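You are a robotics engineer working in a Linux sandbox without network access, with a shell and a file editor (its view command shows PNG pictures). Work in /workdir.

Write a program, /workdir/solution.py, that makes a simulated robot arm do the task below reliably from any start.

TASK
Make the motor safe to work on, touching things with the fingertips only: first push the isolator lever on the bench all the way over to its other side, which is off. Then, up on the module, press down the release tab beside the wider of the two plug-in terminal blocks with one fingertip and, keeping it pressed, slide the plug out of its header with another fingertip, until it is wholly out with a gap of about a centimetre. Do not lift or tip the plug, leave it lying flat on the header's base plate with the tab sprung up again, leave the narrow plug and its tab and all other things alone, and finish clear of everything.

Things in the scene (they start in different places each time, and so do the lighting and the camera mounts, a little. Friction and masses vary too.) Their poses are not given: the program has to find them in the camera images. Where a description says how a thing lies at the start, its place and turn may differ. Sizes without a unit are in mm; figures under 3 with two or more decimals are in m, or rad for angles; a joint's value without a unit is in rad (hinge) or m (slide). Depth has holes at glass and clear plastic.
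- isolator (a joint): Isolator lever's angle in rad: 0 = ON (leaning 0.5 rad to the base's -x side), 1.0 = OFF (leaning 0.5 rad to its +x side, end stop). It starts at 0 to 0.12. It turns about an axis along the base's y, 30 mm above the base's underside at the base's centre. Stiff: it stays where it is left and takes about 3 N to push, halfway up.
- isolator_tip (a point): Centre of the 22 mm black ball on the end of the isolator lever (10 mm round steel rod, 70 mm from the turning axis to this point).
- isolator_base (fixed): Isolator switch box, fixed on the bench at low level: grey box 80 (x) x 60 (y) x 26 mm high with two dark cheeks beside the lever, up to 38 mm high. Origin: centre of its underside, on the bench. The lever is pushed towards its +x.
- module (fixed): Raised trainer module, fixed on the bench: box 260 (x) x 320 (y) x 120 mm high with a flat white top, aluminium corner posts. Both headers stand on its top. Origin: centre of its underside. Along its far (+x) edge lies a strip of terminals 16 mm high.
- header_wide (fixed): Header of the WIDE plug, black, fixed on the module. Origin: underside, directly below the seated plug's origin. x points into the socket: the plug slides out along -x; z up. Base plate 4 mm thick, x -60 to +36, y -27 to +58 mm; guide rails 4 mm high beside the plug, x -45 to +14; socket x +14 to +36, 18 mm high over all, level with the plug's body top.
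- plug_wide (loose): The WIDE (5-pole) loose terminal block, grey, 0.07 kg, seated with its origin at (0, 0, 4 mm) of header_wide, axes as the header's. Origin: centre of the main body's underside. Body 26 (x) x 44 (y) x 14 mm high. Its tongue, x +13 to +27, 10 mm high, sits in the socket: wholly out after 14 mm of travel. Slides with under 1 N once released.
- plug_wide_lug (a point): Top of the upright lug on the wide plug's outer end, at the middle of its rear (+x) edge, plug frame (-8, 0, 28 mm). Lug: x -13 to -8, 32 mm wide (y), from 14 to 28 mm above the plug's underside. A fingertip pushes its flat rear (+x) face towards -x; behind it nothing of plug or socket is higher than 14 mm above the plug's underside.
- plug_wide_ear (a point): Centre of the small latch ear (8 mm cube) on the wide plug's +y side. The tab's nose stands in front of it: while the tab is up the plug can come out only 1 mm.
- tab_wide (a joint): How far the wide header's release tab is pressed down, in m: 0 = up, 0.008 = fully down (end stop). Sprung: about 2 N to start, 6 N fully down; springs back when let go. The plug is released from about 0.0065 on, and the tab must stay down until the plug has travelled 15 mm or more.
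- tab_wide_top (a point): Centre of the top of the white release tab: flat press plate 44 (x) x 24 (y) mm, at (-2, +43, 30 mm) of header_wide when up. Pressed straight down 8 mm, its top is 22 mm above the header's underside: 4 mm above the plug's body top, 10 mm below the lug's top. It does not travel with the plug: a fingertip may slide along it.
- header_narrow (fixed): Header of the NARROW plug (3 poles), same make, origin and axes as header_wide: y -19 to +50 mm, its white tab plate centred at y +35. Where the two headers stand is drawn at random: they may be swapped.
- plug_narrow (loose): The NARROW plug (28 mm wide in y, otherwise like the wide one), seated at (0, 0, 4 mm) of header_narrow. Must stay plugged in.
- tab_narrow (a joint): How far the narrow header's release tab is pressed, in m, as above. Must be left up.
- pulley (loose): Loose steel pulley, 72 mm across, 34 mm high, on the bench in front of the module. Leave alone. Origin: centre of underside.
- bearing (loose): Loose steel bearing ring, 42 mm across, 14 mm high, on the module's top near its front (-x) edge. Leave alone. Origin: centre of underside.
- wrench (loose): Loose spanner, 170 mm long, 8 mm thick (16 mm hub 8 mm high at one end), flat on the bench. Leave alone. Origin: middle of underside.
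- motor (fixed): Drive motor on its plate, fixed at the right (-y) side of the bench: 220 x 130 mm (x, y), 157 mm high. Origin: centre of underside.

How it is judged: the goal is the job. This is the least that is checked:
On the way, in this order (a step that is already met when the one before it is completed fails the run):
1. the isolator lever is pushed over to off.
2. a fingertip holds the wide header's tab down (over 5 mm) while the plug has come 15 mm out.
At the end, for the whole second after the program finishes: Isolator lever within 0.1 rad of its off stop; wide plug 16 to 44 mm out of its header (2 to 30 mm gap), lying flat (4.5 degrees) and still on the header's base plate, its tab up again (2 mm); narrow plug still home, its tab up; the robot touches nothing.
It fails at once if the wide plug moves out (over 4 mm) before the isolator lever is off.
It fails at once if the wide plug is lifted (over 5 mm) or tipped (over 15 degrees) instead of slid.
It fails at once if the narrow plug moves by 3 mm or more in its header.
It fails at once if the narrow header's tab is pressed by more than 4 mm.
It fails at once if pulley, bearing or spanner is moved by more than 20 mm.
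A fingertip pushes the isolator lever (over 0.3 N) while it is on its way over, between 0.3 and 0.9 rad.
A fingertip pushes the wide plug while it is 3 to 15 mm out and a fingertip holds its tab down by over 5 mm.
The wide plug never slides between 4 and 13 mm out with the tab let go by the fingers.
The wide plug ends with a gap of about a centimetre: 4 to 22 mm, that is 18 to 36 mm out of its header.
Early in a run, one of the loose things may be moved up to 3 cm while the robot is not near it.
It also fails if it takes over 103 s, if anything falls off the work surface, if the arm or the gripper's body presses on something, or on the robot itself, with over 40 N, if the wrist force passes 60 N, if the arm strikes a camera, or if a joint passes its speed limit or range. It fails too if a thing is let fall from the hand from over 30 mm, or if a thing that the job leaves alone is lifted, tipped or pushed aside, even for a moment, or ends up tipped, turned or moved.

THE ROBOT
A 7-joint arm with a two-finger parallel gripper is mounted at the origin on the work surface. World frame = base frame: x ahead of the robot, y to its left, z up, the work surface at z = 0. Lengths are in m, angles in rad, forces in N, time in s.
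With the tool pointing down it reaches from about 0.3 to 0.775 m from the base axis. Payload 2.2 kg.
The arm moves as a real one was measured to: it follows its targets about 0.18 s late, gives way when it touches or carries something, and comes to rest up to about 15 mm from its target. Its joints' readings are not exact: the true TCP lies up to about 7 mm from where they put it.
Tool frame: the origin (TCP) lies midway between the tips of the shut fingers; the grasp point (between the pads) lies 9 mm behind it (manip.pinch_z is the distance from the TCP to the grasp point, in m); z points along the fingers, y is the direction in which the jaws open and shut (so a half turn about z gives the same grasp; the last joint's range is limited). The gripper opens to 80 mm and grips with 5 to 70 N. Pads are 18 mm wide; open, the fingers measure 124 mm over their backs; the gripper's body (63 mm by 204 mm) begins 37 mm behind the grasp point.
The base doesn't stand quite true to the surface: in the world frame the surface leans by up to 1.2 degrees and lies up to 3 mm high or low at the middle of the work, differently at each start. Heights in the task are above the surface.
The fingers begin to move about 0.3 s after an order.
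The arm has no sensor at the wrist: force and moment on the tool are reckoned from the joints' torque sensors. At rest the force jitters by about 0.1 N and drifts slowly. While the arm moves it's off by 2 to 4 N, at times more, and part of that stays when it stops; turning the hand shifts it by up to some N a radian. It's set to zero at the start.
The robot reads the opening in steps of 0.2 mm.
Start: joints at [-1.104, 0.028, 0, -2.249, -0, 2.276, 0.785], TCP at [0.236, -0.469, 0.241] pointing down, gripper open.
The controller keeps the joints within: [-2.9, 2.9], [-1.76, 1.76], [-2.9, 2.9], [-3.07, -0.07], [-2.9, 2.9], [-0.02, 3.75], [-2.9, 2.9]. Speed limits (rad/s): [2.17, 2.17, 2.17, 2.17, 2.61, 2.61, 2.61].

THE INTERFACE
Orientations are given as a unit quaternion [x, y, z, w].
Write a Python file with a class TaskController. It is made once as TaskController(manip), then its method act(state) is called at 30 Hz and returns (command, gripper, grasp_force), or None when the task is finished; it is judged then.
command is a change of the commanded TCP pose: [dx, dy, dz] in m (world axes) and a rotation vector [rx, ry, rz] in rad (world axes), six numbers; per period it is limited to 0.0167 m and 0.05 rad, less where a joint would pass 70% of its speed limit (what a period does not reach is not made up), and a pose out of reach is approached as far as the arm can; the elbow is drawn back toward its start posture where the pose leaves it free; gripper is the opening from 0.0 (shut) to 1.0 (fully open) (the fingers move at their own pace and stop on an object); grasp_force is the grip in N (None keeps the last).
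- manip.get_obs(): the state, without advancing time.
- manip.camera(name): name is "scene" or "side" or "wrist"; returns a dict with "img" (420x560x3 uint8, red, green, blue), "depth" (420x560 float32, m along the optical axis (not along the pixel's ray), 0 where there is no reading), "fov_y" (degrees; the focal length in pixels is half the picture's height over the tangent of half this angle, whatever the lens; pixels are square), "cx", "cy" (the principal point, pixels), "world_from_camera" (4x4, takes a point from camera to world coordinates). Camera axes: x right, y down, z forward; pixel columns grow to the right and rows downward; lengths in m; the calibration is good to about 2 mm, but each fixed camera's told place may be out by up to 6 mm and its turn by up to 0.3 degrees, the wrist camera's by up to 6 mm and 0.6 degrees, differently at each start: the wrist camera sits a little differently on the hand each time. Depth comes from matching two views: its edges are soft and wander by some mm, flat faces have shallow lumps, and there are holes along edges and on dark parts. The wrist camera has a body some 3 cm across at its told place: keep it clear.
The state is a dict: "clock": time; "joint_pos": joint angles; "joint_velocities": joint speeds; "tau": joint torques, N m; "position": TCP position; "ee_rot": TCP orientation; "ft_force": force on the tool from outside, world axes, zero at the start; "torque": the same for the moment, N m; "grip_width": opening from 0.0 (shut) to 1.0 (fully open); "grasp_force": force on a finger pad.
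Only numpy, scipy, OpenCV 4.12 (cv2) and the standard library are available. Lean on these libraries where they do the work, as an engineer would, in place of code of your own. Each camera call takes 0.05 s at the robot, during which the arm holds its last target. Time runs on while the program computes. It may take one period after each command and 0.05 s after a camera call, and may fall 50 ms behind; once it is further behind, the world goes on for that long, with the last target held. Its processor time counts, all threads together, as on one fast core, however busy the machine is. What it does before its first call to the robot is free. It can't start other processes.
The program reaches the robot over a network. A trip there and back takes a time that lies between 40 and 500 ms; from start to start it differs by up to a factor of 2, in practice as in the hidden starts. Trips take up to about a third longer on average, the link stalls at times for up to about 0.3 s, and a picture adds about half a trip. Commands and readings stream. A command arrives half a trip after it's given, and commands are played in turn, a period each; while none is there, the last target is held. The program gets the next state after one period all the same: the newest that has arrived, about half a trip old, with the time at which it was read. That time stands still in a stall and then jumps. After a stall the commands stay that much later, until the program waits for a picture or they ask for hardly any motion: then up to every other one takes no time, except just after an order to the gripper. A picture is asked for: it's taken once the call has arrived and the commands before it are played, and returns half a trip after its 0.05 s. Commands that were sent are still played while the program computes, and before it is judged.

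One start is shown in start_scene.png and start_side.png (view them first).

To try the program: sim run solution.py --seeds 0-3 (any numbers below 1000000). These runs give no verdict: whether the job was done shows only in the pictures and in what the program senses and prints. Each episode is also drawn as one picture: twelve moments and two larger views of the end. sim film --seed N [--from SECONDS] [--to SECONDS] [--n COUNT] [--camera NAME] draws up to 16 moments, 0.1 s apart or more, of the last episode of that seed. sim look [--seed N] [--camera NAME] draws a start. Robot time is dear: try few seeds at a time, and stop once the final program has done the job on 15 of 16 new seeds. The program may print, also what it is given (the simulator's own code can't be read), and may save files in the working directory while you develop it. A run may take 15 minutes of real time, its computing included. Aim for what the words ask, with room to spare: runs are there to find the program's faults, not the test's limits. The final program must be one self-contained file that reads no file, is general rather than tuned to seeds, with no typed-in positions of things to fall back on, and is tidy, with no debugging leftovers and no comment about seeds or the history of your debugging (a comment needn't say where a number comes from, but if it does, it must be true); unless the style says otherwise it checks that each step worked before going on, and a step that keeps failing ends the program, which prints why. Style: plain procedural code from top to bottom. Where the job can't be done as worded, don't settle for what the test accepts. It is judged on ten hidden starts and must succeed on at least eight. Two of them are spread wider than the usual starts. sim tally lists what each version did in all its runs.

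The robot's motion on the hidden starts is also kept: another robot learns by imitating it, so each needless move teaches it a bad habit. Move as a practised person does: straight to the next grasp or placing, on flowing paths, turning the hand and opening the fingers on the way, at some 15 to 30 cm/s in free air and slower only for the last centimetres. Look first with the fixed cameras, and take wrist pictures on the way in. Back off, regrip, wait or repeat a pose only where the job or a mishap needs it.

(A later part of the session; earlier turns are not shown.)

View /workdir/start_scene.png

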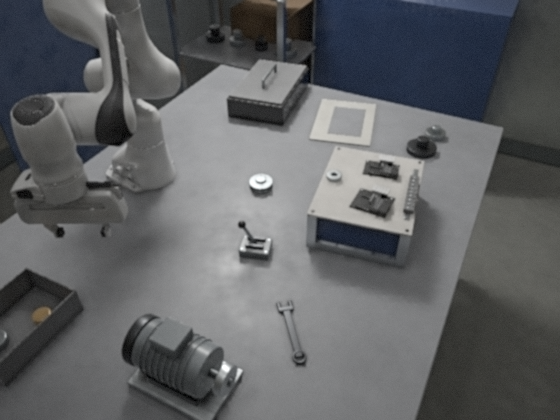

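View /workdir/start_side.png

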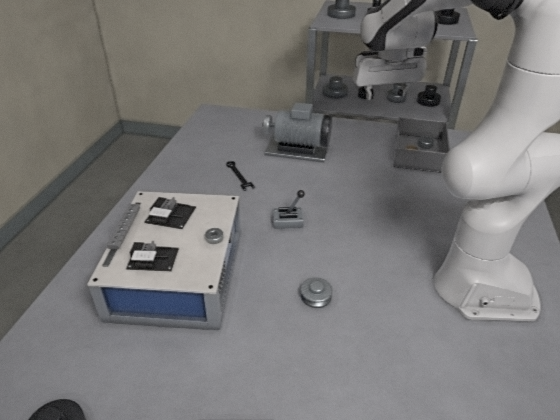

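```bash
cd /workdir; python3 show.py data/run_3864062280.pkl 4; echo; python3 show.py data/run_3868910601.pkl 4
```

View /workdir/pics/film_17_0.png

View /workdir/pics/a.png

```text
-- picture
60 4.28 goal [-55.7   0.3 150.3] meas [-131.4  -76.9  216.2] rot [  0.1   0.2 -18.9] play [ 5.8  0.7 -2. ] trim [ 0.4  0.5 -0. ] F [1.2 4.2 0.7] 21 0
64 4.41 goal [-55.6   0.4 149.9] meas [-111.9  -53.7  208.9] rot [  0.1   0.2 -14.2] play [ 5.8  0.7 -2. ] trim [ 0.4  0.5 -0. ] F [1.1 4.5 0.8] 21 0
-- picture
68 5.46 goal [-55.7   0.4 149.3] meas [-54.6   6.  149.5] rot [ 0.3  0.3 -1.5] play [ 5.5  0.7 -2. ] trim [ 0.1 -1.1  0.1] F [0.8 6.9 1.8] 21 0
72 5.59 goal [-56.9   0.3 142.1] meas [-54.5   6.1 149.5] rot [ 0.6  0.5 -0.7] play [ 1.8  0.1 -2. ] trim [-0.2 -2.7  0.3] F [0.7 6.9 1.7] 21 0
76 5.74 goal [-59.2   0.1 126. ] meas [-54.5   6.1 149.5] rot [1.2 0.7 0.7] play [-3.8 -0.6 -2. ] trim [-0.3 -3.6  0.3] F [0.4 6.7 1.8] 21 0
80 5.86 goal [-60.3   0.  108.8] meas [-54.5   6.1 149.5] rot [1.4 0.9 1.4] play [-5.7 -0.6 -2. ] trim [-0.4 -4.2  0.4] F [0.5 6.5 1.7] 21 0
84 6.00 goal [-59.1  -0.   94.7] meas [-54.5   6.1 149.4] rot [1.4 0.9 1.5] play [-3.2 -0.5 -2. ] trim [-0.5 -4.6  0.4] F [0.1 6.5 1.8] 21 0
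88 6.10 goal [-52.9  -0.   88.1] meas [-54.6   5.8 149.4] rot [1.4 0.9 1.6] play [ 3.   0.2 -1.7] trim [-0.5 -4.8  0.5] F [0.6 7.1 1.2] 21 0
92 6.26 goal [-42.9  -0.   88.5] meas [-54.7   3.2 148.8] rot [1.2 0.8 1.7] play [5.8 0.7 0.1] trim [-0.6 -4.9  0.3] F [-1.   7.2  0.9] 21 0
96 6.39 goal [-32.5   0.   90.5] meas [-55.8  -0.4 143. ] rot [0.9 0.5 1.4] play [5.8 0.7 1.8] trim [-0.7 -4.9  0.2] F [-0.3  5.8  3.1] 21 0
100 6.53 goal [-22.    0.   91.6] meas [-61.1  -3.1 126.5] rot [0.7 0.2 1.1] play [5.8 0.7 1.7] trim [-0.7 -4.9  0.1] F [2.1 6.6 0.6] 22 0
104 6.67 goal [-11.4  -0.   91.1] meas [-64.1  -3.8 107.3] rot [0.6 0.2 1.2] play [5.8 0.8 0.1] trim [-0.7 -4.8  0.1] F [0.2 5.7 1. ] 22 0
108 6.80 goal [-1. -0. 89.] meas [-63.8  -2.4  94.2] rot [0.7 0.2 1.3] play [ 5.8  0.8 -1.6] trim [-0.6 -4.8  0.1] F [ 2.6  6.5 -0.2] 22 0
112 6.93 goal [ 8.6  0.  85.7] meas [-57.8  -0.6  89. ] rot [0.6 0.  1.6] play [ 5.8  0.8 -2. ] trim [-0.3 -4.7  0.1] F [ 2.3  7.  -0.2] 22 0
116 7.05 goal [15.9  0.  83.3] meas [-46.9  -0.1  91. ] rot [ 0.4 -0.6  1.9] play [ 5.8  0.9 -2. ] trim [-0.1 -4.7  0. ] F [ 2.6  5.2 -1.8] 22 0
120 7.17 goal [19.7  0.  82.6] meas [-38.3  -0.3  94.9] rot [ 0.2 -0.6  2.1] play [ 5.8  0.9 -2. ] trim [ 0.1 -4.7 -0.1] F [-2.5  6.  -0.6] 22 0
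124 7.34 goal [20.5  0.  82.4] meas [-26.8  -0.5  98.5] rot [ 0.  -0.5  2.3] play [ 5.8  0.9 -2. ] trim [ 0.3 -4.7 -0.2] F [-2.1  6.7  3.9] 22 0
-- picture
128 8.33 goal [20.9 -4.7 82.1] meas [14.9 -1.5 84.9] rot [-0.3  0.6  1.2] play [ 5.7  0.9 -1.9] trim [ 0.7 -0.4 -0.3] F [-2.3  6.9  4.4] 22 0
132 8.47 goal [19.6 -4.2 83.6] meas [14.9 -1.5 84.9] rot [-0.4  0.5  1.4] play [ 3.7  1.3 -1. ] trim [ 2.7 -1.4 -1.3] F [-2.5  6.8  4.5] 22 0
136 8.61 goal [14.9 -2.6 92. ] meas [14.9 -1.5 84.9] rot [-0.5  0.4  1.8] play [-0.8  2.2  0.7] trim [ 4.  -2.1 -1.9] F [-2.6  6.9  4.5] 22 0
140 8.75 goal [  9.7   0.4 112.7] meas [14.9 -1.5 84.9] rot [-0.6  0.3  2.3] play [-4.2  2.9  1.9] trim [ 4.8 -2.5 -2.2] F [-2.6  6.9  4.5] 22 0
144 8.87 goal [  7.1   8.6 141. ] meas [14.9 -1.5 84.9] rot [-0.7  0.2  2.1] play [-5.  3.  2.] trim [ 5.3 -2.8 -2.5] F [-2.7  6.9  4.6] 22 0
148 9.02 goal [  5.8  27.7 166. ] meas [14.9 -1.6 84.9] rot [-0.7  0.2  1.1] play [-5.1  2.8  2. ] trim [ 5.6 -2.9 -2.6] F [-3.   6.9  4.4] 22 0
152 9.12 goal [  4.2  56.3 183.2] meas [14.9 -1.5 84.9] rot [-0.7  0.2 -0.5] play [-5.2  2.6  2. ] trim [ 5.9 -3.1 -2.8] F [-3.1  6.2  5.1] 22 0
156 9.26 goal [  2.3  88.6 195. ] meas [14.6 -4.  85. ] rot [-0.8  0.1 -2.5] play [-5.3  2.3  2. ] trim [ 6.4 -3.1 -2.8] F [0.6 6.5 0.6] 22 0
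212 11.10 goal [ 2.9  5.8 80.5] meas [ -54.  -160.3  104.2] rot [ 0.4 -1.4 -8.9] play [ 5.  3. -2.] trim [ 4.6 -5.3 -2.7] F [ 2.7  5.9 -2. ] 23 0
216 11.26 goal [ 3.3  6.9 79.6] meas [ -41.6 -121.8  102.3] rot [ 0.6 -1.3 -7. ] play [ 5.  3. -2.] trim [ 4.6 -5.3 -2.7] F [ 4.2  5.3 -0.1] 23 0
-- picture
220 12.45 goal [ 3.4  6.8 79.1] meas [ 8.7  4.4 76. ] rot [ 0.8 -0.8 -0.9] play [ 5.1  2.7 -2. ] trim [ 3.1 -4.5 -1.6] F [2.5 6.5 1.2] 23 0
224 12.55 goal [ 4.7  5.5 73.5] meas [ 8.6  4.4 76. ] rot [ 0.9 -0.6 -0.4] play [ 5.4  0.8 -2. ] trim [ 1.6 -3.9 -0.7] F [2.5 6.6 1.4] 23 0
228 12.72 goal [ 7.5  2.6 61. ] meas [ 8.6  4.4 76. ] rot [ 1.2 -0.1  0.7] play [ 5.7 -0.8 -2. ] trim [ 0.8 -3.5 -0.1] F [2.4 6.9 1.5] 23 0
232 12.84 goal [ 9.5  0.5 49.7] meas [ 8.6  4.4 76. ] rot [1.4 0.3 1.5] play [ 5.8 -1.  -2. ] trim [ 0.2 -3.2  0.2] F [2.5 6.9 1.5] 23 0
236 12.97 goal [10.   0.  43.1] meas [ 8.6  4.4 76. ] rot [1.5 0.3 1.6] play [ 5.7 -1.  -2. ] trim [-0.1 -3.   0.5] F [2.7 6.7 1.6] 23 0
240 13.11 goal [10.   0.  38.8] meas [ 8.   4.2 75.7] rot [1.3 0.5 1.7] play [ 5.7 -1.  -2. ] trim [-0.2 -2.9  0.7] F [2.7 6.7 1.3] 23 0
244 13.24 goal [10.   0.  37.1] meas [ 7.8  3.2 74.4] rot [0.9 0.6 1.6] play [ 5.7 -1.  -2. ] trim [-0.4 -2.4  1.3] F [3.4 7.7 1.3] 23 0
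248 13.35 goal [10.  0. 37.] meas [ 7.6  0.2 70. ] rot [0.5 0.8 1.5] play [ 5.7 -1.  -2. ] trim [-0.6 -1.9  1.7] F [4.1 7.  2.5] 23 1
252 13.45 goal [10.   0.  36.6] meas [ 8.5 -3.1 62.6] rot [0.1 0.9 1. ] play [ 5.7 -1.  -2. ] trim [-0.6 -1.9  1.7] F [4.1 8.4 2.8] 23 1
256 13.58 goal [10.   0.  33.9] meas [10.2 -5.9 50.8] rot [-0.2  0.9  0.6] play [ 5.7 -1.  -2. ] trim [-0.6 -1.7  1.7] F [ 3.1  6.3 -0.2] 23 1
260 13.78 goal [10.  0. 29.] meas [11.1 -6.3 39.7] rot [-0.6  0.8  0.5] play [ 5.7 -1.  -2. ] trim [-0.7 -1.1  1.7] F [ 5.2  7.5 -2.1] 23 1
264 13.91 goal [10.   0.  23.7] meas [11.4 -5.8 37.5] rot [-0.7  0.7  0.6] play [ 5.7 -1.  -2. ] trim [-0.9  0.1  1.7] F [ 3.4  8.1 -1.8] 23 1
268 14.05 goal [10.   0.  18.4] meas [11.5 -5.4 37.5] rot [-0.9  0.7  0.6] play [ 5.7 -1.  -2. ] trim [-1.2  1.1  1.7] F [ 3.7  7.9 -0.4] 23 1
272 14.18 goal [10.  -0.  13.9] meas [11.7 -5.5 37.4] rot [-1.1  0.6  0.7] play [ 5.7 -1.  -2. ] trim [-1.6  2.   1.7] F [ 4.1  7.9 -0.4] 23 1
276 14.29 goal [10.  -0.  12.1] meas [11.8 -5.7 37.3] rot [-1.2  0.6  0.7] play [ 5.7 -1.  -2. ] trim [-1.9  2.7  1.8] F [3.4 8.4 0. ] 23 1
280 14.41 goal [10. -0. 12.] meas [12.2 -5.6 36.1] rot [-1.2  0.5  0.6] play [ 5.7 -1.  -2. ] trim [-2.2  3.1  1.8] F [2.6 8.  0.3] 23 1
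284 14.57 goal [10. -0. 12.] meas [13.1 -4.4 31.1] rot [-1.1  0.3  0.5] play [ 5.7 -1.  -2. ] trim [-2.5  3.2  1.8] F [ 3.9  7.5 -0.1] 23 1
288 14.67 goal [10. -0. 12.] meas [13.6 -3.7 27.2] rot [-1.   0.2  0.4] play [ 5.7 -1.  -2. ] trim [-2.8  3.2  1.8] F [1.1 6.4 3.2] 23 1
292 14.84 goal [10. -0. 12.] meas [13.4 -3.7 24.5] rot [-0.8  0.3  0.2] play [ 5.7 -1.  -2. ] trim [-3.2  3.5  1.8] F [1.1 6.2 4.9] 23 1
296 14.96 goal [10. -0. 12.] meas [13.3 -3.6 23.7] rot [-0.7  0.3  0.1] play [ 5.7 -1.  -2. ] trim [-3.6  4.   1.8] F [-0.2  6.   5.5] 23 1
300 15.12 goal [10. -0. 12.] meas [13.2 -3.6 23.1] rot [-0.5  0.3 -0.1] play [ 5.6 -1.  -2. ] trim [-4.1  4.7  1.8] F [-0.8  3.7  6. ] 23 1
304 15.22 goal [ 9.1 -0.  12. ] meas [13.2 -3.6 22.9] rot [-0.5  0.3 -0.2] play [ 3.2 -1.  -2. ] trim [-4.6  5.3  1.8] F [-0.5  3.8  5.5] 23 1
308 15.38 goal [ 6.6 -0.  12. ] meas [13.1 -3.6 22.8] rot [-0.5  0.3 -0.3] play [-2.4 -0.7 -2. ] trim [-4.9  5.8  1.8] F [-0.2  3.6  5.5] 23 1
312 15.47 goal [ 3.3 -0.  12. ] meas [13.1 -3.6 22.7] rot [-0.5  0.3 -0.3] play [-5.4  0.3 -2. ] trim [-5.3  6.1  1.8] F [-0.1  3.3  5.7] 23 1
316 15.63 goal [ 0. -0. 12.] meas [13.1 -3.5 22.2] rot [-0.4  0.3 -0.4] play [-5.8  1.  -2. ] trim [-5.5  6.3  1.8] F [-0.9  2.7  4.7] 23 1
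320 15.77 goal [-3.3  0.  12. ] meas [13.1 -3.5 21.7] rot [-0.4  0.2 -0.4] play [-5.8  1.  -2. ] trim [-5.9  6.6  1.8] F [-1.3  3.8  5. ] 23 1
324 15.92 goal [-6.7 -0.  12. ] meas [13.  -3.4 20.8] rot [-0.4  0.1 -0.5] play [-5.8  1.  -2. ] trim [-6.3  7.1  1.8] F [-1.7  3.9  5.1] 23 1
328 16.01 goal [-10.  -0.  12.] meas [12.9 -3.4 20.9] rot [-0.3 -0.1 -0.5] play [-5.8  1.  -2. ] trim [-6.7  7.4  1.8] F [0.  2.7 6.3] 23 1
332 16.18 goal [-13.3  -0.   12. ] meas [12.5 -3.1 21.1] rot [-0.1 -1.3 -0.5] play [-5.8  1.  -2. ] trim [-7.8  7.9  1.8] F [4.9 2.7 6.2] 23 1
336 16.32 goal [-16.7   0.   12. ] meas [10.2 -1.2 21.5] rot [ 0.1 -1.8 -0.4] play [-5.8  1.  -2. ] trim [-9.2  8.   1.8] F [7.4 4.5 5.8] 23 1
340 16.42 goal [-20.   0.  12.] meas [ 7.5  0.7 21.7] rot [ 0.2 -1.9 -0.3] play [-5.8  1.  -2. ] trim [-10.4   7.4   1.8] F [7.3 2.8 6.5] 23 1
344 16.57 goal [-22.8  -0.   12. ] meas [ 3.4  2.9 21.8] rot [ 0.3 -2.  -0.1] play [-5.8  1.  -2. ] trim [-11.1   6.3   1.8] F [7.1 4.7 5.1] 23 1
348 16.68 goal [-23.9   0.   12. ] meas [ 0.3  4.2 21.9] rot [ 0.4 -2.1 -0.1] play [-5.8  1.  -2. ] trim [-11.8   5.2   1.8] F [6.7 5.  6.8] 23 1
352 16.85 goal [-24.  -0.  12.] meas [-4.   5.5 21.9] rot [ 0.5 -2.1 -0. ] play [-5.8  1.  -2. ] trim [-12.1   4.2   1.8] F [8.4 6.6 5.8] 23 1
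356 16.94 goal [-24.  -0.  12.] meas [-6.9  6.  21.9] rot [ 0.5 -1.9  0. ] play [-5.8  1.  -2. ] trim [-12.6   3.5   1.8] F [8.  5.8 5.2] 23 1
360 17.12 goal [-24.  -0.  12.] meas [-12.7   6.9  21.9] rot [ 0.5 -1.4  0.1] play [-5.8  1.  -2. ] trim [-12.8   2.8   1.8] F [8.5 6.5 5.2] 23 1
364 17.25 goal [-24.  -0.  12.] meas [-16.9   7.   21.9] rot [ 0.5 -1.1  0.1] play [-5.8  1.  -2. ] trim [-13.    2.    1.8] F [8.4 7.5 5.6] 23 1
368 17.38 goal [-24.  -0.  12.] meas [-20.2   6.9  21.9] rot [ 0.5 -0.9  0.1] play [-5.8  1.  -2. ] trim [-13.2   1.1   1.8] F [9.7 6.7 3.8] 23 1
372 17.45 goal [-24.  -0.  12.] meas [-21.6   6.7  21.9] rot [ 0.5 -0.7  0.1] play [-5.8  1.  -2. ] trim [-13.5   0.4   1.7] F [9.  7.5 4.7] 23 1
376 17.64 goal [-37.2   0.1  13.9] meas [-23.3   6.4  22. ] rot [ 0.  -2.1  0.3] play [-5.   1.  -1.7] trim [-4.3 -1.9 -2.5] F [8.7 8.1 4.8] 23 0
380 17.77 goal [-33.6   0.1  15.4] meas [-23.7   6.3  22. ] rot [ 0.1 -1.8  0.3] play [0.2 0.3 0.2] trim [-7.9 -3.5 -4.6] F [8.7 9.4 4.9] 23 0
384 17.91 goal [-25.5   0.1  19.2] meas [-24.    6.2  22. ] rot [ 0.3 -1.1  0.1] play [ 5.1 -0.7  1.8] trim [-10.   -4.5  -6. ] F [8.9 9.7 5.5] 23 0
388 18.02 goal [-18.4   0.   25.7] meas [-24.1   6.1  22. ] rot [ 0.4 -0.7 -0. ] play [ 5.8 -1.   2. ] trim [-11.3  -5.1  -6.8] F [ 8.2 10.   5.5] 23 0
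392 18.18 goal [-15.    0.   37.5] meas [-24.3   6.   21.9] rot [ 0.4 -0.5 -0.1] play [ 5.8 -1.   2. ] trim [-12.1  -5.4  -7.3] F [8.4 9.6 5.7] 23 0
396 18.28 goal [-13.3   0.   57.7] meas [-24.6   5.8  21.8] rot [ 0.4 -0.5 -0.1] play [ 5.7 -0.8  2. ] trim [-12.4  -5.5  -7.6] F [8.9 9.5 6.5] 23 0
400 18.44 goal [-12.4   0.   77.6] meas [-25.8   5.1  20.8] rot [ 0.5 -0.3 -0.3] play [ 5.7 -0.5  2. ] trim [-13.1  -5.8  -8. ] F [ 6.6 10.2  6.9] 23 0
404 18.58 goal [-12.1   0.   84.6] meas [-26.2   4.3  21.3] rot [ 0.4 -0.1 -0.4] play [ 5.7 -0.4  2. ] trim [-14.   -6.2  -8.6] F [ 5.7 11.2  4.5] 23 0

-- picture
64 3.73 goal [-57.3   1.4 150. ] meas [-88.4 -47.5 201. ] rot [ -3.8   3.5 -14.1] play [-3.2  4.3 -2. ] trim [-0.4  0.2  0.1] F [-8.8 -1.4  0.1] 17 0
-- picture
68 4.46 goal [-57.3   1.4 149.9] meas [-61.1   4.9 149.9] rot [-0.7  1.6 -0.6] play [-3.2  4.3 -2. ] trim [ 0.1 -0.2  0.1] F [-10.1  -2.7  -0.9] 17 0
72 4.60 goal [-57.9   1.3 147. ] meas [-61.1   4.8 149.9] rot [-0.6  1.6 -0.4] play [-3.9  3.5 -2. ] trim [ 1.3 -1.3  0.1] F [-10.1  -2.8  -0.1] 17 0
76 4.74 goal [-60.3   0.7 134.7] meas [-61.1   4.8 149.9] rot [-0.2  1.6  0. ] play [-5.2  1.9 -2. ] trim [ 2.1 -2.   0.1] F [-10.5  -2.7  -0.1] 17 0
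80 4.88 goal [-62.7   0.1 117.2] meas [-61.1   4.8 149.9] rot [0.2 1.7 0.4] play [-5.7  1.2 -2. ] trim [ 2.6 -2.4  0.1] F [-10.5  -2.8  -0.3] 17 0
84 5.01 goal [-63.1   0.  100.9] meas [-60.8   4.6 150. ] rot [0.3 1.6 0.6] play [-5.2  1.1 -2. ] trim [ 2.9 -2.7  0.1] F [-11.   -2.5  -0.7] 17 0
88 5.13 goal [-60.    0.   89.6] meas [-60.2   3.2 149.9] rot [0.4 1.1 0.6] play [-0.6  0.3 -2. ] trim [ 3.  -2.8 -0. ] F [-10.5  -2.6   1. ] 17 0
92 5.28 goal [-51.7   0.   86.6] meas [-60.6  -0.3 144. ] rot [0.2 0.3 0.3] play [ 4.7 -0.8 -1.1] trim [ 3.1 -2.6 -0.2] F [-9.9 -2.3  1.9] 17 0
96 5.38 goal [-41.4   0.   88.5] meas [-62.6  -2.2 132.6] rot [ 0. -0.  0.] play [ 5.8 -1.   1.1] trim [ 3.1 -2.6 -0.2] F [-9.3 -0.9  3.2] 17 0
100 5.53 goal [-31.    0.   90.7] meas [-64.7  -2.7 113.3] rot [ 0.1 -0.2 -0.1] play [ 5.8 -1.   2. ] trim [ 3.1 -2.6 -0.2] F [-9.9 -3.   0.2] 17 0
104 5.67 goal [-20.5  -0.   91.6] meas [-63.8  -1.3  97.1] rot [ 0.  -0.1 -0.1] play [ 5.8 -0.9  1.6] trim [ 3.1 -2.6 -0.3] F [-9.9 -3.3  0.8] 17 0
108 5.81 goal [-9.9  0.  90.9] meas [-57.5   0.1  89. ] rot [ 0.  -0.1  0.3] play [ 5.8 -0.8 -0.2] trim [ 3.2 -2.6 -0.3] F [-11.2   0.2  -1.1] 17 0
112 5.93 goal [ 0.4  0.  88.5] meas [-46.3  -1.   89.2] rot [-0.1 -0.6  1. ] play [ 5.8 -0.8 -1.8] trim [ 3.2 -2.6 -0.4] F [-14.6  -1.4   4. ] 17 0
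116 6.08 goal [ 9.8  0.  85.3] meas [-37.   -1.3  93.7] rot [-0.2 -1.   1.4] play [ 5.8 -0.7 -2. ] trim [ 3.2 -2.5 -0.5] F [-12.5   0.4  -1.1] 17 0
120 6.21 goal [16.7 -0.  83.1] meas [-27.   -1.4  96.9] rot [-0.3 -1.4  1.5] play [ 5.8 -0.7 -2. ] trim [ 3.2 -2.5 -0.6] F [-12.   -3.    2.5] 17 0
124 6.34 goal [19.9 -0.  82.5] meas [-16.1  -1.6  98.4] rot [-0.4 -1.6  1.5] play [ 5.8 -0.7 -2. ] trim [ 3.3 -2.5 -0.8] F [-11.5  -0.6   2.7] 17 0
128 6.47 goal [20.6 -0.  82.4] meas [-6.  -1.8 96.5] rot [-0.3 -1.7  1.4] play [ 5.8 -0.7 -2. ] trim [ 3.3 -2.4 -0.9] F [-13.3  -1.6   3.2] 17 0
-- picture
132 7.21 goal [23.7 -2.4 81.6] meas [15.4 -1.7 85.7] rot [-0.3 -0.2  0.6] play [ 5.5 -0.6 -1.8] trim [ 1.8 -0.2 -0.9] F [-18.8  -1.2   5.4] 17 0
136 7.32 goal [21.3 -2.  83.9] meas [15.4 -1.7 85.7] rot [-0.1 -0.3  0.6] play [ 2.5 -0.3 -0.7] trim [ 4.3 -0.4 -2.2] F [-18.6  -1.4   5.2] 17 0
140 7.45 goal [15.1 -1.1 94.2] meas [15.4 -1.7 85.7] rot [ 0.1 -0.8  0.8] play [-2.4  0.4  1. ] trim [ 5.9 -0.5 -2.9] F [-18.3  -1.6   5.2] 17 0
144 7.61 goal [ 10.1   0.8 116.8] meas [15.4 -1.7 85.7] rot [ 0.4 -1.2  0.9] play [-4.7  1.4  1.9] trim [ 6.8 -0.6 -3.4] F [-18.3  -1.4   5.2] 17 0
148 7.73 goal [ 12.    7.  146.5] meas [15.4 -1.6 85.7] rot [ 0.9 -1.3  1.1] play [-2.3  1.9  2. ] trim [ 7.4 -0.7 -3.7] F [-18.1  -1.4   4.6] 17 0
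152 7.88 goal [ 21.4  22.1 173.3] meas [15.1 -2.4 85.7] rot [ 1.7 -1.3  1.4] play [2.1 1.2 2. ] trim [ 8.5 -0.6 -4.2] F [-10.5  -2.7   0.1] 17 0
156 8.01 goal [ 35.9  45.1 192.6] meas [15.9 -2.  87. ] rot [ 2.9 -1.4  2. ] play [5.1 0.3 2. ] trim [ 8.8 -0.5 -4.2] F [-9.7 -1.6 -0.2] 17 0
160 8.14 goal [ 52.7  72.  205.7] meas [16.1 -0.1 97.9] rot [ 4.6 -1.2  2.9] play [5.8 0.3 2. ] trim [ 8.8 -0.5 -4.2] F [-10.2  -1.5  -1.1] 18 0
196 9.34 goal [ 2.5  4.1 79.3] meas [-31.  -95.2 105.7] rot [5.7 0.5 4.5] play [ 4.4  3.8 -2.1] trim [ 8.6  1.4 -4.4] F [-6.2 -3.2 -0.2] 16 0
200 9.45 goal [ 2.9  5.3 78.1] meas [-22.4 -69.4 103. ] rot [4.5 0.3 3.6] play [ 4.4  3.8 -2.1] trim [ 8.6  1.4 -4.4] F [-8.3 -4.1  0.6] 16 0
-- picture
204 10.30 goal [ 3.   5.2 77.6] meas [11.7  9.8 71.6] rot [ 1.2  0.2 -0. ] play [ 4.5  3.5 -2.1] trim [ 6.   0.  -2.4] F [-7.3 -3.3 -0.4] 16 0
208 10.42 goal [ 4.5  4.1 71.9] meas [11.9  9.9 71.9] rot [1.2 0.4 0.1] play [ 5.2  1.8 -2.1] trim [ 3.6 -1.2 -0.8] F [-7.9 -3.1 -0.1] 16 0
212 10.56 goal [ 7.5  1.9 59.6] meas [11.8 10.2 71.9] rot [1.3 1.  0.2] play [ 5.7  0.2 -2.1] trim [ 2.2 -2.1  0.2] F [-8.2 -2.5 -0.3] 16 0
< truncated lines 114-117 >
...28 11.08 goal [10.  -0.  37.1] meas [13.6  3.3 67.9] rot [0.4 1.4 0.1] play [ 5.8  0.1 -2.1] trim [-0.8 -3.2  2.1] F [-9.4 -2.9 -1.2] 16 0
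232 11.23 goal [10. -0. 37.] meas [16.5 -0.8 58. ] rot [ 0.1  1.2 -0.1] play [ 5.8  0.1 -2.1] trim [-0.8 -3.1  1.9] F [-9.  -3.1 -0.7] 16 0
236 11.37 goal [10. -0. 37.] meas [17.4 -2.2 48. ] rot [-0.1  1.1 -0.1] play [ 5.8  0.1 -2.1] trim [-1.5 -2.9  1.3] F [-9.4 -3.3  0. ] 16 0
240 11.50 goal [10. -0. 37.] meas [17.  -2.1 41.8] rot [-0.2  1.1 -0.1] play [ 5.8  0.1 -2.1] trim [-3.  -2.4  0.7] F [-8.5 -2.5 -1.1] 16 0
244 11.63 goal [10. -0. 37.] meas [16.7 -1.7 39.7] rot [-0.3  1.  -0. ] play [ 5.8  0.1 -2.1] trim [-4.6 -2.   0.3] F [-8.4 -2.   0.3] 16 0
248 11.77 goal [10. -0. 37.] meas [16.9 -1.6 39.5] rot [-0.4  0.9  0. ] play [ 5.8  0.1 -2.1] trim [-5.7 -1.8  0. ] F [-7.7 -2.4  0. ] 16 0
252 11.88 goal [10. -0. 37.] meas [17.1 -1.6 39.3] rot [-0.5  0.8  0.1] play [ 5.8  0.1 -2.1] trim [-6.6 -1.7 -0.3] F [-6.9 -2.4 -0.5] 16 0
256 12.03 goal [10. -0. 37.] meas [16.9 -1.2 38.1] rot [-0.6  0.6  0.1] play [ 5.8  0.1 -2.1] trim [-7.5 -1.6 -0.4] F [-6.8 -3.3 -1.4] 16 0
260 12.17 goal [10. -0. 37.] meas [16.2 -0.5 36.3] rot [-0.6  0.3  0.2] play [ 5.8  0.1 -2.1] trim [-8.6 -1.5 -0. ] F [-7.5 -3.  -1.3] 16 0
264 12.29 goal [10. -0. 37.] meas [15.5 -0.1 34.8] rot [-0.7  0.2  0.3] play [ 5.8  0.1 -2.1] trim [-9.4 -1.6  0.7] F [-9.  -1.7 -0.5] 16 0
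268 12.43 goal [10. -0. 37.] meas [15.1 -0.  33.6] rot [-0.7  0.   0.3] play [ 5.8  0.1 -2.1] trim [-10.1  -1.7   1.6] F [-9.1 -2.2 -0.3] 16 0
272 12.55 goal [10.  -0.  36.9] meas [14.8 -0.1 32.7] rot [-0.8 -0.1  0.4] play [ 5.8  0.1 -2.1] trim [-10.8  -1.6   2. ] F [-7.4 -1.8  0.2] 16 1
276 12.69 goal [10.  -0.  35.6] meas [14.6 -0.2 32. ] rot [-0.8 -0.2  0.4] play [ 5.8  0.1 -2.1] trim [-11.5  -1.5   2. ] F [-7.6 -1.6 -0.4] 16 1
280 12.83 goal [10.  -0.  31.6] meas [14.1 -0.4 32. ] rot [-0.9 -0.2  0.4] play [ 5.8  0.1 -2.1] trim [-12.2  -1.4   2. ] F [-6.4 -1.4 -0.1] 16 1
284 12.96 goal [10.  -0.  26.3] meas [13.7 -0.7 32.7] rot [-0.9 -0.3  0.4] play [ 5.7  0.2 -2.1] trim [-12.7  -1.3   2. ] F [-6.6 -2.9 -0.1] 16 1
288 13.09 goal [10.  0. 21.] meas [13.  -0.8 33.6] rot [-0.9 -0.3  0.3] play [ 5.7  0.2 -2.1] trim [-13.1  -1.1   2. ] F [-6.3 -2.3 -0.1] 16 1
292 13.21 goal [10.   0.  15.9] meas [12.3 -0.8 33.7] rot [-0.8 -0.3  0.2] play [ 5.7  0.3 -2.1] trim [-13.3  -1.    2. ] F [-6.7 -3.  -0.1] 16 1
296 13.37 goal [10.   0.  12.7] meas [10.9 -0.7 31.6] rot [-0.6 -0.3 -0. ] play [ 5.7  0.3 -2.1] trim [-13.3  -1.    2. ] F [-8.9 -3.6  0.5] 16 1
300 13.50 goal [10.  0. 12.] meas [ 9.6 -0.9 29.1] rot [-0.5 -0.4 -0.2] play [ 5.7  0.3 -2.1] trim [-13.1  -0.9   2. ] F [-10.7  -2.1   3. ] 16 1
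304 13.62 goal [10.  0. 12.] meas [ 9.4 -0.9 27.9] rot [-0.3 -0.5 -0.4] play [ 5.7  0.3 -2.1] trim [-13.   -0.7   2. ] F [-7.6 -3.8  2.4] 16 1
308 13.77 goal [10.  0. 12.] meas [ 9.3 -0.9 26.5] rot [-0.1 -0.8 -0.6] play [ 5.7  0.3 -2.1] trim [-12.8  -0.6   2. ] F [-5.9 -2.9  1.9] 16 1
312 13.90 goal [10.  0. 12.] meas [ 9.2 -0.9 24.9] rot [ 0.  -0.9 -0.7] play [ 5.7  0.3 -2.1] trim [-12.7  -0.4   2. ] F [-8.  -1.1  4.7] 16 1
316 14.02 goal [10.  0. 12.] meas [ 9.2 -0.9 24. ] rot [ 0.1 -0.9 -0.7] play [ 5.7  0.3 -2.1] trim [-12.5  -0.2   2. ] F [-8.4 -1.7  4.5] 16 1
320 14.17 goal [10.  0. 12.] meas [ 9.2 -0.9 23.9] rot [ 0.1 -0.9 -0.8] play [ 5.7  0.3 -2.1] trim [-12.3  -0.1   2. ] F [-8.8 -1.6  5.1] 16 1
324 14.30 goal [10.  0. 12.] meas [ 9.1 -0.9 23.9] rot [ 0.1 -0.9 -0.9] play [ 5.7  0.3 -2.1] trim [-12.2   0.    2. ] F [-9.1 -1.9  5. ] 16 1
328 14.43 goal [10.  0. 12.] meas [ 9.1 -0.9 23.9] rot [ 0.1 -0.9 -0.9] play [ 5.7  0.3 -2.1] trim [-12.    0.2   2. ] F [-8.8 -2.6  4.8] 16 1
332 14.55 goal [10.  0. 12.] meas [ 9.1 -0.9 23.8] rot [ 0.1 -0.9 -0.9] play [ 5.7  0.3 -2.1] trim [-11.8   0.3   2. ] F [-9.  -2.7  5. ] 16 1
336 14.68 goal [10.  0. 12.] meas [ 9.1 -0.9 23.8] rot [ 0.1 -0.9 -1. ] play [ 5.7  0.3 -2.1] trim [-11.6   0.5   2. ] F [-8.7 -2.5  4.4] 16 1
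340 14.82 goal [10.  0. 12.] meas [ 9.1 -0.8 23.7] rot [ 0.1 -0.9 -1. ] play [ 5.7  0.3 -2.1] trim [-11.5   0.7   2. ] F [-8.5 -2.8  4.5] 16 1
344 14.94 goal [10.  0. 12.] meas [ 9.1 -0.9 23.7] rot [ 0.1 -0.8 -1. ] play [ 5.7  0.3 -2.1] trim [-11.3   0.8   2. ] F [-8.1 -2.9  4.5] 16 1
348 15.10 goal [10.  0. 12.] meas [ 9.  -0.9 23.6] rot [ 0.1 -0.8 -1. ] play [ 5.7  0.3 -2.1] trim [-11.1   1.    1.9] F [-7.8 -2.7  4.8] 16 1
352 15.22 goal [10.  0. 12.] meas [ 9.  -0.9 23.6] rot [ 0.1 -0.8 -0.9] play [ 5.7  0.3 -2.1] trim [-10.9   1.1   1.9] F [-7.5 -3.   5. ] 16 1
356 15.34 goal [10.  0. 12.] meas [ 9.  -0.9 23.6] rot [ 0.1 -0.8 -0.8] play [ 5.7  0.3 -2.1] trim [-10.7   1.3   1.9] F [-6.6 -2.9  4.7] 16 1
360 15.50 goal [10.  0. 12.] meas [ 9.  -0.9 23.6] rot [ 0.2 -0.8 -0.7] play [ 5.7  0.3 -2.1] trim [-10.5   1.5   1.9] F [-6.3 -3.1  4.5] 16 1
364 15.63 goal [-0.3  1.5 14. ] meas [ 9.1 -0.9 23.6] rot [-0.3 -2.4 -1.7] play [ 5.7  0.3 -2. ] trim [-2.   0.5 -2. ] F [-5.3 -3.2  4.1] 16 0
368 15.77 goal [ 1.9  1.3 15.3] meas [ 9.1 -0.9 23.7] rot [-0.2 -2.1 -1.4] play [ 5.8  0.2 -0.4] trim [-4.8  1.2 -4.9] F [-4.9 -2.7  3.9] 16 0
372 15.88 goal [ 8.2  0.6 19.8] meas [ 9.2 -0.9 23.8] rot [-0.  -1.3 -0.8] play [5.9 0.1 1.5] trim [-6.6  1.7 -6.8] F [-5.7 -2.4  3.9] 16 0
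376 16.02 goal [13.9  0.1 27.9] meas [ 9.2 -0.9 23.8] rot [ 0.1 -0.6 -0.3] play [5.9 0.  1.9] trim [-7.8  1.9 -7.9] F [-5.6 -2.1  4. ] 16 0
380 16.17 goal [16.6 -0.  41.7] meas [ 9.2 -0.8 23.3] rot [ 0.1 -0.3  0. ] play [5.9 0.  1.9] trim [-8.6  2.1 -8.7] F [-4.3 -2.2  3.7] 16 0
384 16.30 goal [18.1 -0.  63.3] meas [ 9.2 -0.9 22.8] rot [0.1 0.  0.3] play [5.9 0.  1.9] trim [-9.9  2.5 -9.8] F [-5.6 -2.9  5. ] 16 0
388 16.40 goal [18.9 -0.  80.5] meas [ 9.4 -0.9 23.6] rot [0.  0.3 0.3] play [5.9 0.  1.9] trim [-10.2   2.6 -10.2] F [-8.7 -3.5  4.1] 16 0
392 16.57 goal [19.1 -0.  84.9] meas [ 9.7 -1.  26.4] rot [-0.2  0.8  0.3] play [5.9 0.  1.9] trim [-10.    2.6 -10.2] F [-9.  -2.7  1.7] 16 0
-- picture
396 17.32 goal [19.1  0.  85. ] meas [16.   1.6 75.5] rot [-0.6  1.3  0.2] play [5.9 0.  1.9] trim [-9.6  2.4 -9.1] F [-8.2 -3.3 -1.8] 16 0
400 17.46 goal [18.4  0.  82.7] meas [15.9  1.5 75.5] rot [-0.6  1.4  0.2] play [4.1 0.  0.8] trim [-8.6  1.9 -5.9] F [-8.4 -4.3 -2. ] 16 0
404 17.58 goal [15.8 -0.  72.9] meas [15.9  1.5 75.4] rot [-0.6  1.4  0.2] play [-1.6  0.1 -1.3] trim [-7.9  1.6 -3.9] F [-8.6 -4.7 -2.7] 16 0
408 17.73 goal [12.   0.  58.7] meas [15.9  1.4 75.4] rot [-0.6  1.4  0.2] play [-5.5  0.  -1.9] trim [-7.5  1.5 -2.6] F [-8.9 -4.4 -2.9] 16 0
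412 17.86 goal [ 9.8 -0.  48.3] meas [15.9  1.3 75.4] rot [-0.6  1.4  0.2] play [-5.8  0.  -1.9] trim [-7.2  1.4 -1.9] F [-9.2 -3.8 -2.9] 16 0
416 17.98 goal [ 9.5 -0.  42.2] meas [15.9  1.2 75.4] rot [-0.5  1.4  0.2] play [-5.5  0.1 -1.9] trim [-6.9  1.2 -0.7] F [-8.4 -4.2 -2.2] 16 0
420 18.10 goal [ 9.5 -0.  38.3] meas [14.5  1.8 73.4] rot [-0.5  1.4  0.2] play [-5.3  0.2 -1.9] trim [-6.8  1.2 -0.5] F [-7.5 -3.4  0.6] 16 0
424 18.25 goal [ 9.5 -0.  37. ] meas [ 8.2  2.6 62.5] rot [-0.4  1.4  0.4] play [-5.2  0.2 -1.9] trim [-6.7  1.1 -0.5] F [-8.5 -3.4 -0.6] 16 0
428 18.39 goal [ 9.5 -0.  37. ] meas [ 1.9  2.3 50.6] rot [-0.3  1.3  0.5] play [-5.2  0.2 -1.9] trim [-6.6  1.1 -0.5] F [-7.8 -3.6  0.3] 16 0
432 18.53 goal [ 9.5 -0.  37. ] meas [-0.2  1.7 43. ] rot [-0.2  1.1  0.5] play [-5.2  0.2 -1.9] trim [-5.5  0.9 -0.7] F [-7.2 -2.7  2.1] 16 0
436 18.65 goal [ 9.5 -0.  37. ] meas [-0.2  1.1 39.8] rot [-0.2  1.   0.5] play [-5.2  0.2 -1.9] trim [-3.3  0.6 -0.7] F [-8.8 -1.9 -0.4] 16 0
440 18.78 goal [ 9.5 -0.  37. ] meas [-0.   0.8 38. ] rot [-0.2  0.9  0.4] play [-5.2  0.2 -1.9] trim [-1.   0.5 -1. ] F [-9.  -1.9 -1. ] 16 0
444 18.93 goal [ 9.5 -0.  37. ] meas [ 0.3  0.8 37.8] rot [-0.1  0.9  0.4] play [-5.2  0.2 -1.9] trim [ 0.3  0.5 -1.1] F [-8.1 -2.9 -0.9] 16 0
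448 19.07 goal [ 9.5 -0.  37. ] meas [ 0.8  0.6 38. ] rot [-0.1  0.8  0.4] play [-5.2  0.2 -1.9] trim [ 1.2  0.4 -1.2] F [-7.6 -3.7 -1. ] 16 0
452 19.20 goal [ 9.5 -0.  37. ] meas [ 1.8  0.1 38.1] rot [-0.1  0.6  0.3] play [-5.2  0.2 -1.9] trim [ 2.   0.4 -1.4] F [-8.6 -1.6 -1. ] 16 0
456 19.32 goal [ 9.5 -0.  37. ] meas [ 2.8 -0.4 37.9] rot [-0.   0.4  0.2] play [-5.2  0.2 -1.9] trim [ 3.   0.6 -1.6] F [-9.1 -2.2 -1.6] 16 0
460 19.46 goal [ 9.5 -0.  37. ] meas [ 3.6 -0.9 37.5] rot [0.  0.3 0.2] play [-5.2  0.2 -1.9] trim [ 4.   0.8 -1.6] F [-8.6 -2.4 -1.5] 16 0
464 19.60 goal [ 9.5 -0.  37. ] meas [ 4.2 -1.2 37.1] rot [0.  0.2 0.1] play [-5.2  0.2 -1.9] trim [ 4.8  1.1 -1.5] F [-7.5 -1.  -0.8] 16 0
468 19.73 goal [ 9.5 -0.  37. ] meas [ 4.4 -1.4 36.8] rot [0.  0.1 0.1] play [-5.2  0.2 -1.9] trim [ 5.5  1.4 -1.4] F [-7.7 -1.   0.5] 16 0
472 19.87 goal [ 9.5  0.  36.8] meas [ 4.7 -1.5 36.6] rot [0.  0.1 0.1] play [-5.2  0.2 -1.9] trim [ 6.2  1.6 -1.4] F [-8.1 -1.5 -0.1] 16 1
476 20.00 goal [ 9.5 -0.  34.9] meas [ 4.9 -1.6 36.4] rot [0.  0.  0.1] play [-5.1  0.3 -1.9] trim [ 6.9  1.8 -1.4] F [-8.  -1.1  0.5] 16 1
480 20.11 goal [ 9.5 -0.  30.3] meas [ 5.  -1.7 36.2] rot [0.  0.  0.1] play [-4.8  0.3 -1.9] trim [ 7.7  2.1 -1.4] F [-8.  -0.8  0.6] 16 1
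484 20.27 goal [ 9.5  0.  25. ] meas [ 5.  -1.7 36.2] rot [0.  0.  0.1] play [-4.5  0.5 -1.9] trim [ 8.4  2.4 -1.4] F [-8.  -0.8  0.3] 16 1
488 20.39 goal [ 9.5  0.  19.7] meas [ 5.1 -1.7 36.2] rot [ 0.  -0.   0.1] play [-4.2  0.6 -1.9] trim [ 9.1  2.7 -1.5] F [-7.9 -1.2  0.6] 16 1
492 20.53 goal [ 9.5  0.  14.8] meas [ 5.2 -1.6 35.3] rot [ 0.  -0.   0.1] play [-4.   0.7 -1.9] trim [ 9.7  2.9 -1.5] F [-6.7 -1.9  0.3] 16 1
496 20.67 goal [ 9.5  0.  12.4] meas [ 5.5 -1.5 32.3] rot [ 0.  -0.   0.1] play [-3.8  0.7 -1.9] trim [10.2  3.1 -1.5] F [-6.8 -1.6 -0.9] 16 1
500 20.79 goal [ 9.5  0.  12. ] meas [ 5.7 -1.3 27.9] rot [0.  0.  0.1] play [-3.8  0.7 -1.9] trim [10.5  3.2 -1.5] F [-9.5 -2.4  3.8] 16 1
504 20.93 goal [ 9.5  0.  12. ] meas [ 5.7 -1.3 24.8] rot [0.  0.1 0.1] play [-3.8  0.7 -1.9] trim [10.9  3.3 -1.5] F [-12.2  -3.8   2.7] 16 1
508 21.06 goal [ 9.5  0.  12. ] meas [ 5.7 -1.3 22.8] rot [-0.   0.2  0.1] play [-3.8  0.7 -1.9] trim [11.5  3.5 -1.5] F [-12.4  -4.4   4.9] 16 1
512 21.20 goal [ 9. -0. 12.] meas [ 5.8 -1.2 21.4] rot [-0.   0.2  0.1] play [-4.4  0.5 -1.9] trim [12.3  3.8 -1.5] F [-13.8  -4.9   8.3] 16 1
516 21.30 goal [ 6.9  0.  12. ] meas [ 5.8 -1.2 21.4] rot [-0.   0.2  0.1] play [-5.5  0.1 -1.9] trim [13.   4.  -1.5] F [-14.5  -4.7   9.1] 16 1
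520 21.45 goal [ 3.7  0.  12. ] meas [ 5.8 -1.2 21.4] rot [-0.   0.2  0.1] play [-5.9 -0.1 -1.9] trim [13.6  4.2 -1.6] F [-14.4  -4.5   9.2] 16 1
524 21.59 goal [ 0.3 -0.  12. ] meas [ 5.8 -1.2 21.4] rot [-0.   0.2  0.1] play [-5.9 -0.1 -1.9] trim [14.1  4.4 -1.6] F [-14.5  -4.6   8.8] 16 1
528 21.73 goal [-3. -0. 12.] meas [ 5.8 -1.2 21.4] rot [-0.   0.2  0.1] play [-5.9 -0.1 -1.9] trim [14.6  4.6 -1.6] F [-14.6  -4.6   8.8] 16 1
532 21.83 goal [-6.3  0.  12. ] meas [ 5.8 -1.2 21.4] rot [-0.   0.2  0.1] play [-5.9 -0.1 -1.9] trim [14.8  4.8 -1.6] F [-14.4  -4.7   9.1] 16 1
536 21.99 goal [-9.7  0.  12. ] meas [ 5.8 -1.1 21.4] rot [-0.   0.2  0.1] play [-5.9 -0.1 -1.9] trim [14.3  5.  -1.6] F [-14.3  -5.3   9.5] 16 1
540 22.12 goal [-13.  -0.  12.] meas [ 5.8 -1.1 21.4] rot [-0.1  0.2  0.1] play [-5.9 -0.1 -1.9] trim [13.   5.2 -1.6] F [-14.2  -5.8   9.7] 16 1
544 22.27 goal [-16.3  -0.   12. ] meas [ 5.8 -1.1 21.4] rot [-0.1  0.2  0.1] play [-5.9 -0.1 -1.9] trim [11.2  5.3 -1.5] F [-14.1  -6.1  10. ] 16 1
548 22.39 goal [-19.7  -0.   12. ] meas [ 5.7 -1.1 21.4] rot [-0.1  0.2  0.1] play [-5.9 -0.1 -1.9] trim [ 9.1  5.5 -1.5] F [-13.3  -6.3  10.8] 16 1
552 22.52 goal [-22.5  -0.   12. ] meas [ 5.6 -1.  21.3] rot [-0.  -0.   0.1] play [-5.9 -0.1 -1.9] trim [ 6.6  5.7 -1.4] F [-11.2  -5.8  10.4] 16 1
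556 22.67 goal [-23.9  -0.   12. ] meas [ 5.5 -0.9 21.3] rot [ 0.1 -0.5  0.2] play [-5.9 -0.1 -1.9] trim [ 3.5  5.8 -1.4] F [-8.2 -7.4  8.5] 16 1
560 22.76 goal [-24.  -0.  12.] meas [ 5.4 -0.9 21.3] rot [ 0.2 -0.9  0.2] play [-5.9 -0.1 -1.9] trim [-0.1  5.9 -1.3] F [-6.  -6.5  7.8] 16 1
564 22.91 goal [-24.  -0.  12.] meas [ 5.2 -0.8 21.3] rot [ 0.4 -1.5  0.2] play [-5.9 -0.1 -1.9] trim [-4.2  6.1 -1.3] F [-2.9 -5.4  7.5] 16 1
568 23.05 goal [-24.  -0.  12.] meas [ 4.3 -0.3 21.2] rot [ 0.6 -2.1  0.3] play [-5.9 -0.1 -1.9] trim [-8.7  6.1 -1.2] F [-1.8 -7.5  7.7] 16 1
572 23.19 goal [-24.  -0.  12.] meas [ 1.2  1.1 21.3] rot [ 0.7 -2.2  0.5] play [-5.9 -0.1 -1.9] trim [-13.    5.8  -1.1] F [-3.6 -4.5  5.2] 16 1
576 23.33 goal [-24.  -0.  12.] meas [-2.8  2.5 21.3] rot [ 0.7 -2.1  0.7] play [-5.9 -0.1 -1.9] trim [-15.8   5.1  -1. ] F [-0.4 -4.7  5.7] 16 1
580 23.45 goal [-24.  -0.  12.] meas [-6.   3.3 21.4] rot [ 0.7 -1.9  0.8] play [-5.9 -0.1 -1.9] trim [-17.6   4.4  -1. ] F [-1.4 -3.8  6.2] 16 1
584 23.60 goal [-24.  -0.  12.] meas [-9.9  4.1 21.4] rot [ 0.6 -1.7  0.9] play [-5.9 -0.1 -1.9] trim [-19.    3.6  -1. ] F [ 0.8 -6.1  4.8] 16 1
588 23.73 goal [-24.  -0.  12.] meas [-13.5   4.6  21.4] rot [ 0.6 -1.6  0.8] play [-5.9 -0.1 -1.9] trim [-20.2   2.9  -0.9] F [-0.6 -6.   5.8] 16 1
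592 23.84 goal [-24.  -0.  12.] meas [-16.1   4.8  21.4] rot [ 0.6 -1.4  0.7] play [-5.9 -0.1 -1.9] trim [-21.2   2.1  -0.9] F [-0.1 -3.9  4.7] 16 1
596 24.00 goal [-24.  -0.  12.] meas [-18.9   4.9  21.4] rot [ 0.6 -1.3  0.6] play [-5.9 -0.1 -1.9] trim [-21.6   1.3  -0.9] F [-1.1 -3.4  4. ] 16 1
600 24.06 goal [-24.  -0.  12.] meas [-19.7   4.9  21.4] rot [ 0.6 -1.2  0.5] play [-5.9 -0.1 -1.9] trim [-21.7   0.9  -0.9] F [ 0.1 -3.4  3.2] 16 1
604 24.06 goal [-24.  -0.  12.] meas [-19.7   4.9  21.4] rot [ 0.6 -1.2  0.5] play [-5.9 -0.1 -1.9] trim [-21.7   0.9  -0.9] F [ 0.1 -3.4  3.2] 16 1
608 24.40 goal [-45.4   0.6  11.2] meas [-22.9   4.7  21.4] rot [ 0.5 -3.2  0.9] play [-5.  -0.2 -1.6] trim [-6.9 -1.2 -3.1] F [ 0.6 -4.1  6.7] 16 0
612 24.53 goal [-41.8   0.5  12.7] meas [-23.4   4.7  21.4] rot [ 0.5 -2.8  0.7] play [ 0.2 -0.1  0.1] trim [-12.8  -2.3  -5.8] F [-0.7 -3.3  6.6] 16 0
616 24.65 goal [-33.3   0.3  16. ] meas [-23.6   4.6  21.4] rot [ 0.5 -2.1  0.5] play [5.2 0.1 1.7] trim [-16.3  -2.9  -7.5] F [-1.2 -2.4  7.2] 16 0
620 24.77 goal [-23.9   0.1  20.3] meas [-24.    4.6  21.4] rot [ 0.5 -1.2  0.2] play [5.9 0.2 1.9] trim [-18.4  -3.3  -8.5] F [-2.2 -1.6  6.8] 16 0
624 24.93 goal [-17.5   0.   27.4] meas [-24.3   4.5  21.3] rot [ 0.5 -0.7  0.1] play [5.9 0.1 1.9] trim [-20.4  -3.7  -9.5] F [-0.8 -1.3  7.8] 16 0
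628 25.07 goal [-14.6   0.   40.6] meas [-26.1   4.1  21.3] rot [ 0.4 -0.2 -0.2] play [5.9 0.1 1.9] trim [-23.1  -4.3 -11. ] F [ 0.4 -1.6  6.8] 16 0
632 25.20 goal [-13.   -0.   61.9] meas [-27.5   3.5  21.4] rot [ 0.4  0.2 -0.3] play [5.9 0.1 1.9] trim [-23.5  -4.4 -11.3] F [-1.4  0.5  4.9] 16 0
636 25.32 goal [-12.2   0.   79.8] meas [-28.    3.2  21.6] rot [ 0.3  0.4 -0.3] play [5.9 0.1 1.9] trim [-23.3  -4.4 -11.3] F [-3.6  1.   4. ] 16 0
640 25.45 goal [-12.    0.   84.9] meas [-27.8   3.1  22.4] rot [ 0.2  0.6 -0.3] play [5.9 0.1 1.9] trim [-22.9  -4.5 -11.2] F [-5.6  0.5  4. ] 16 0
```

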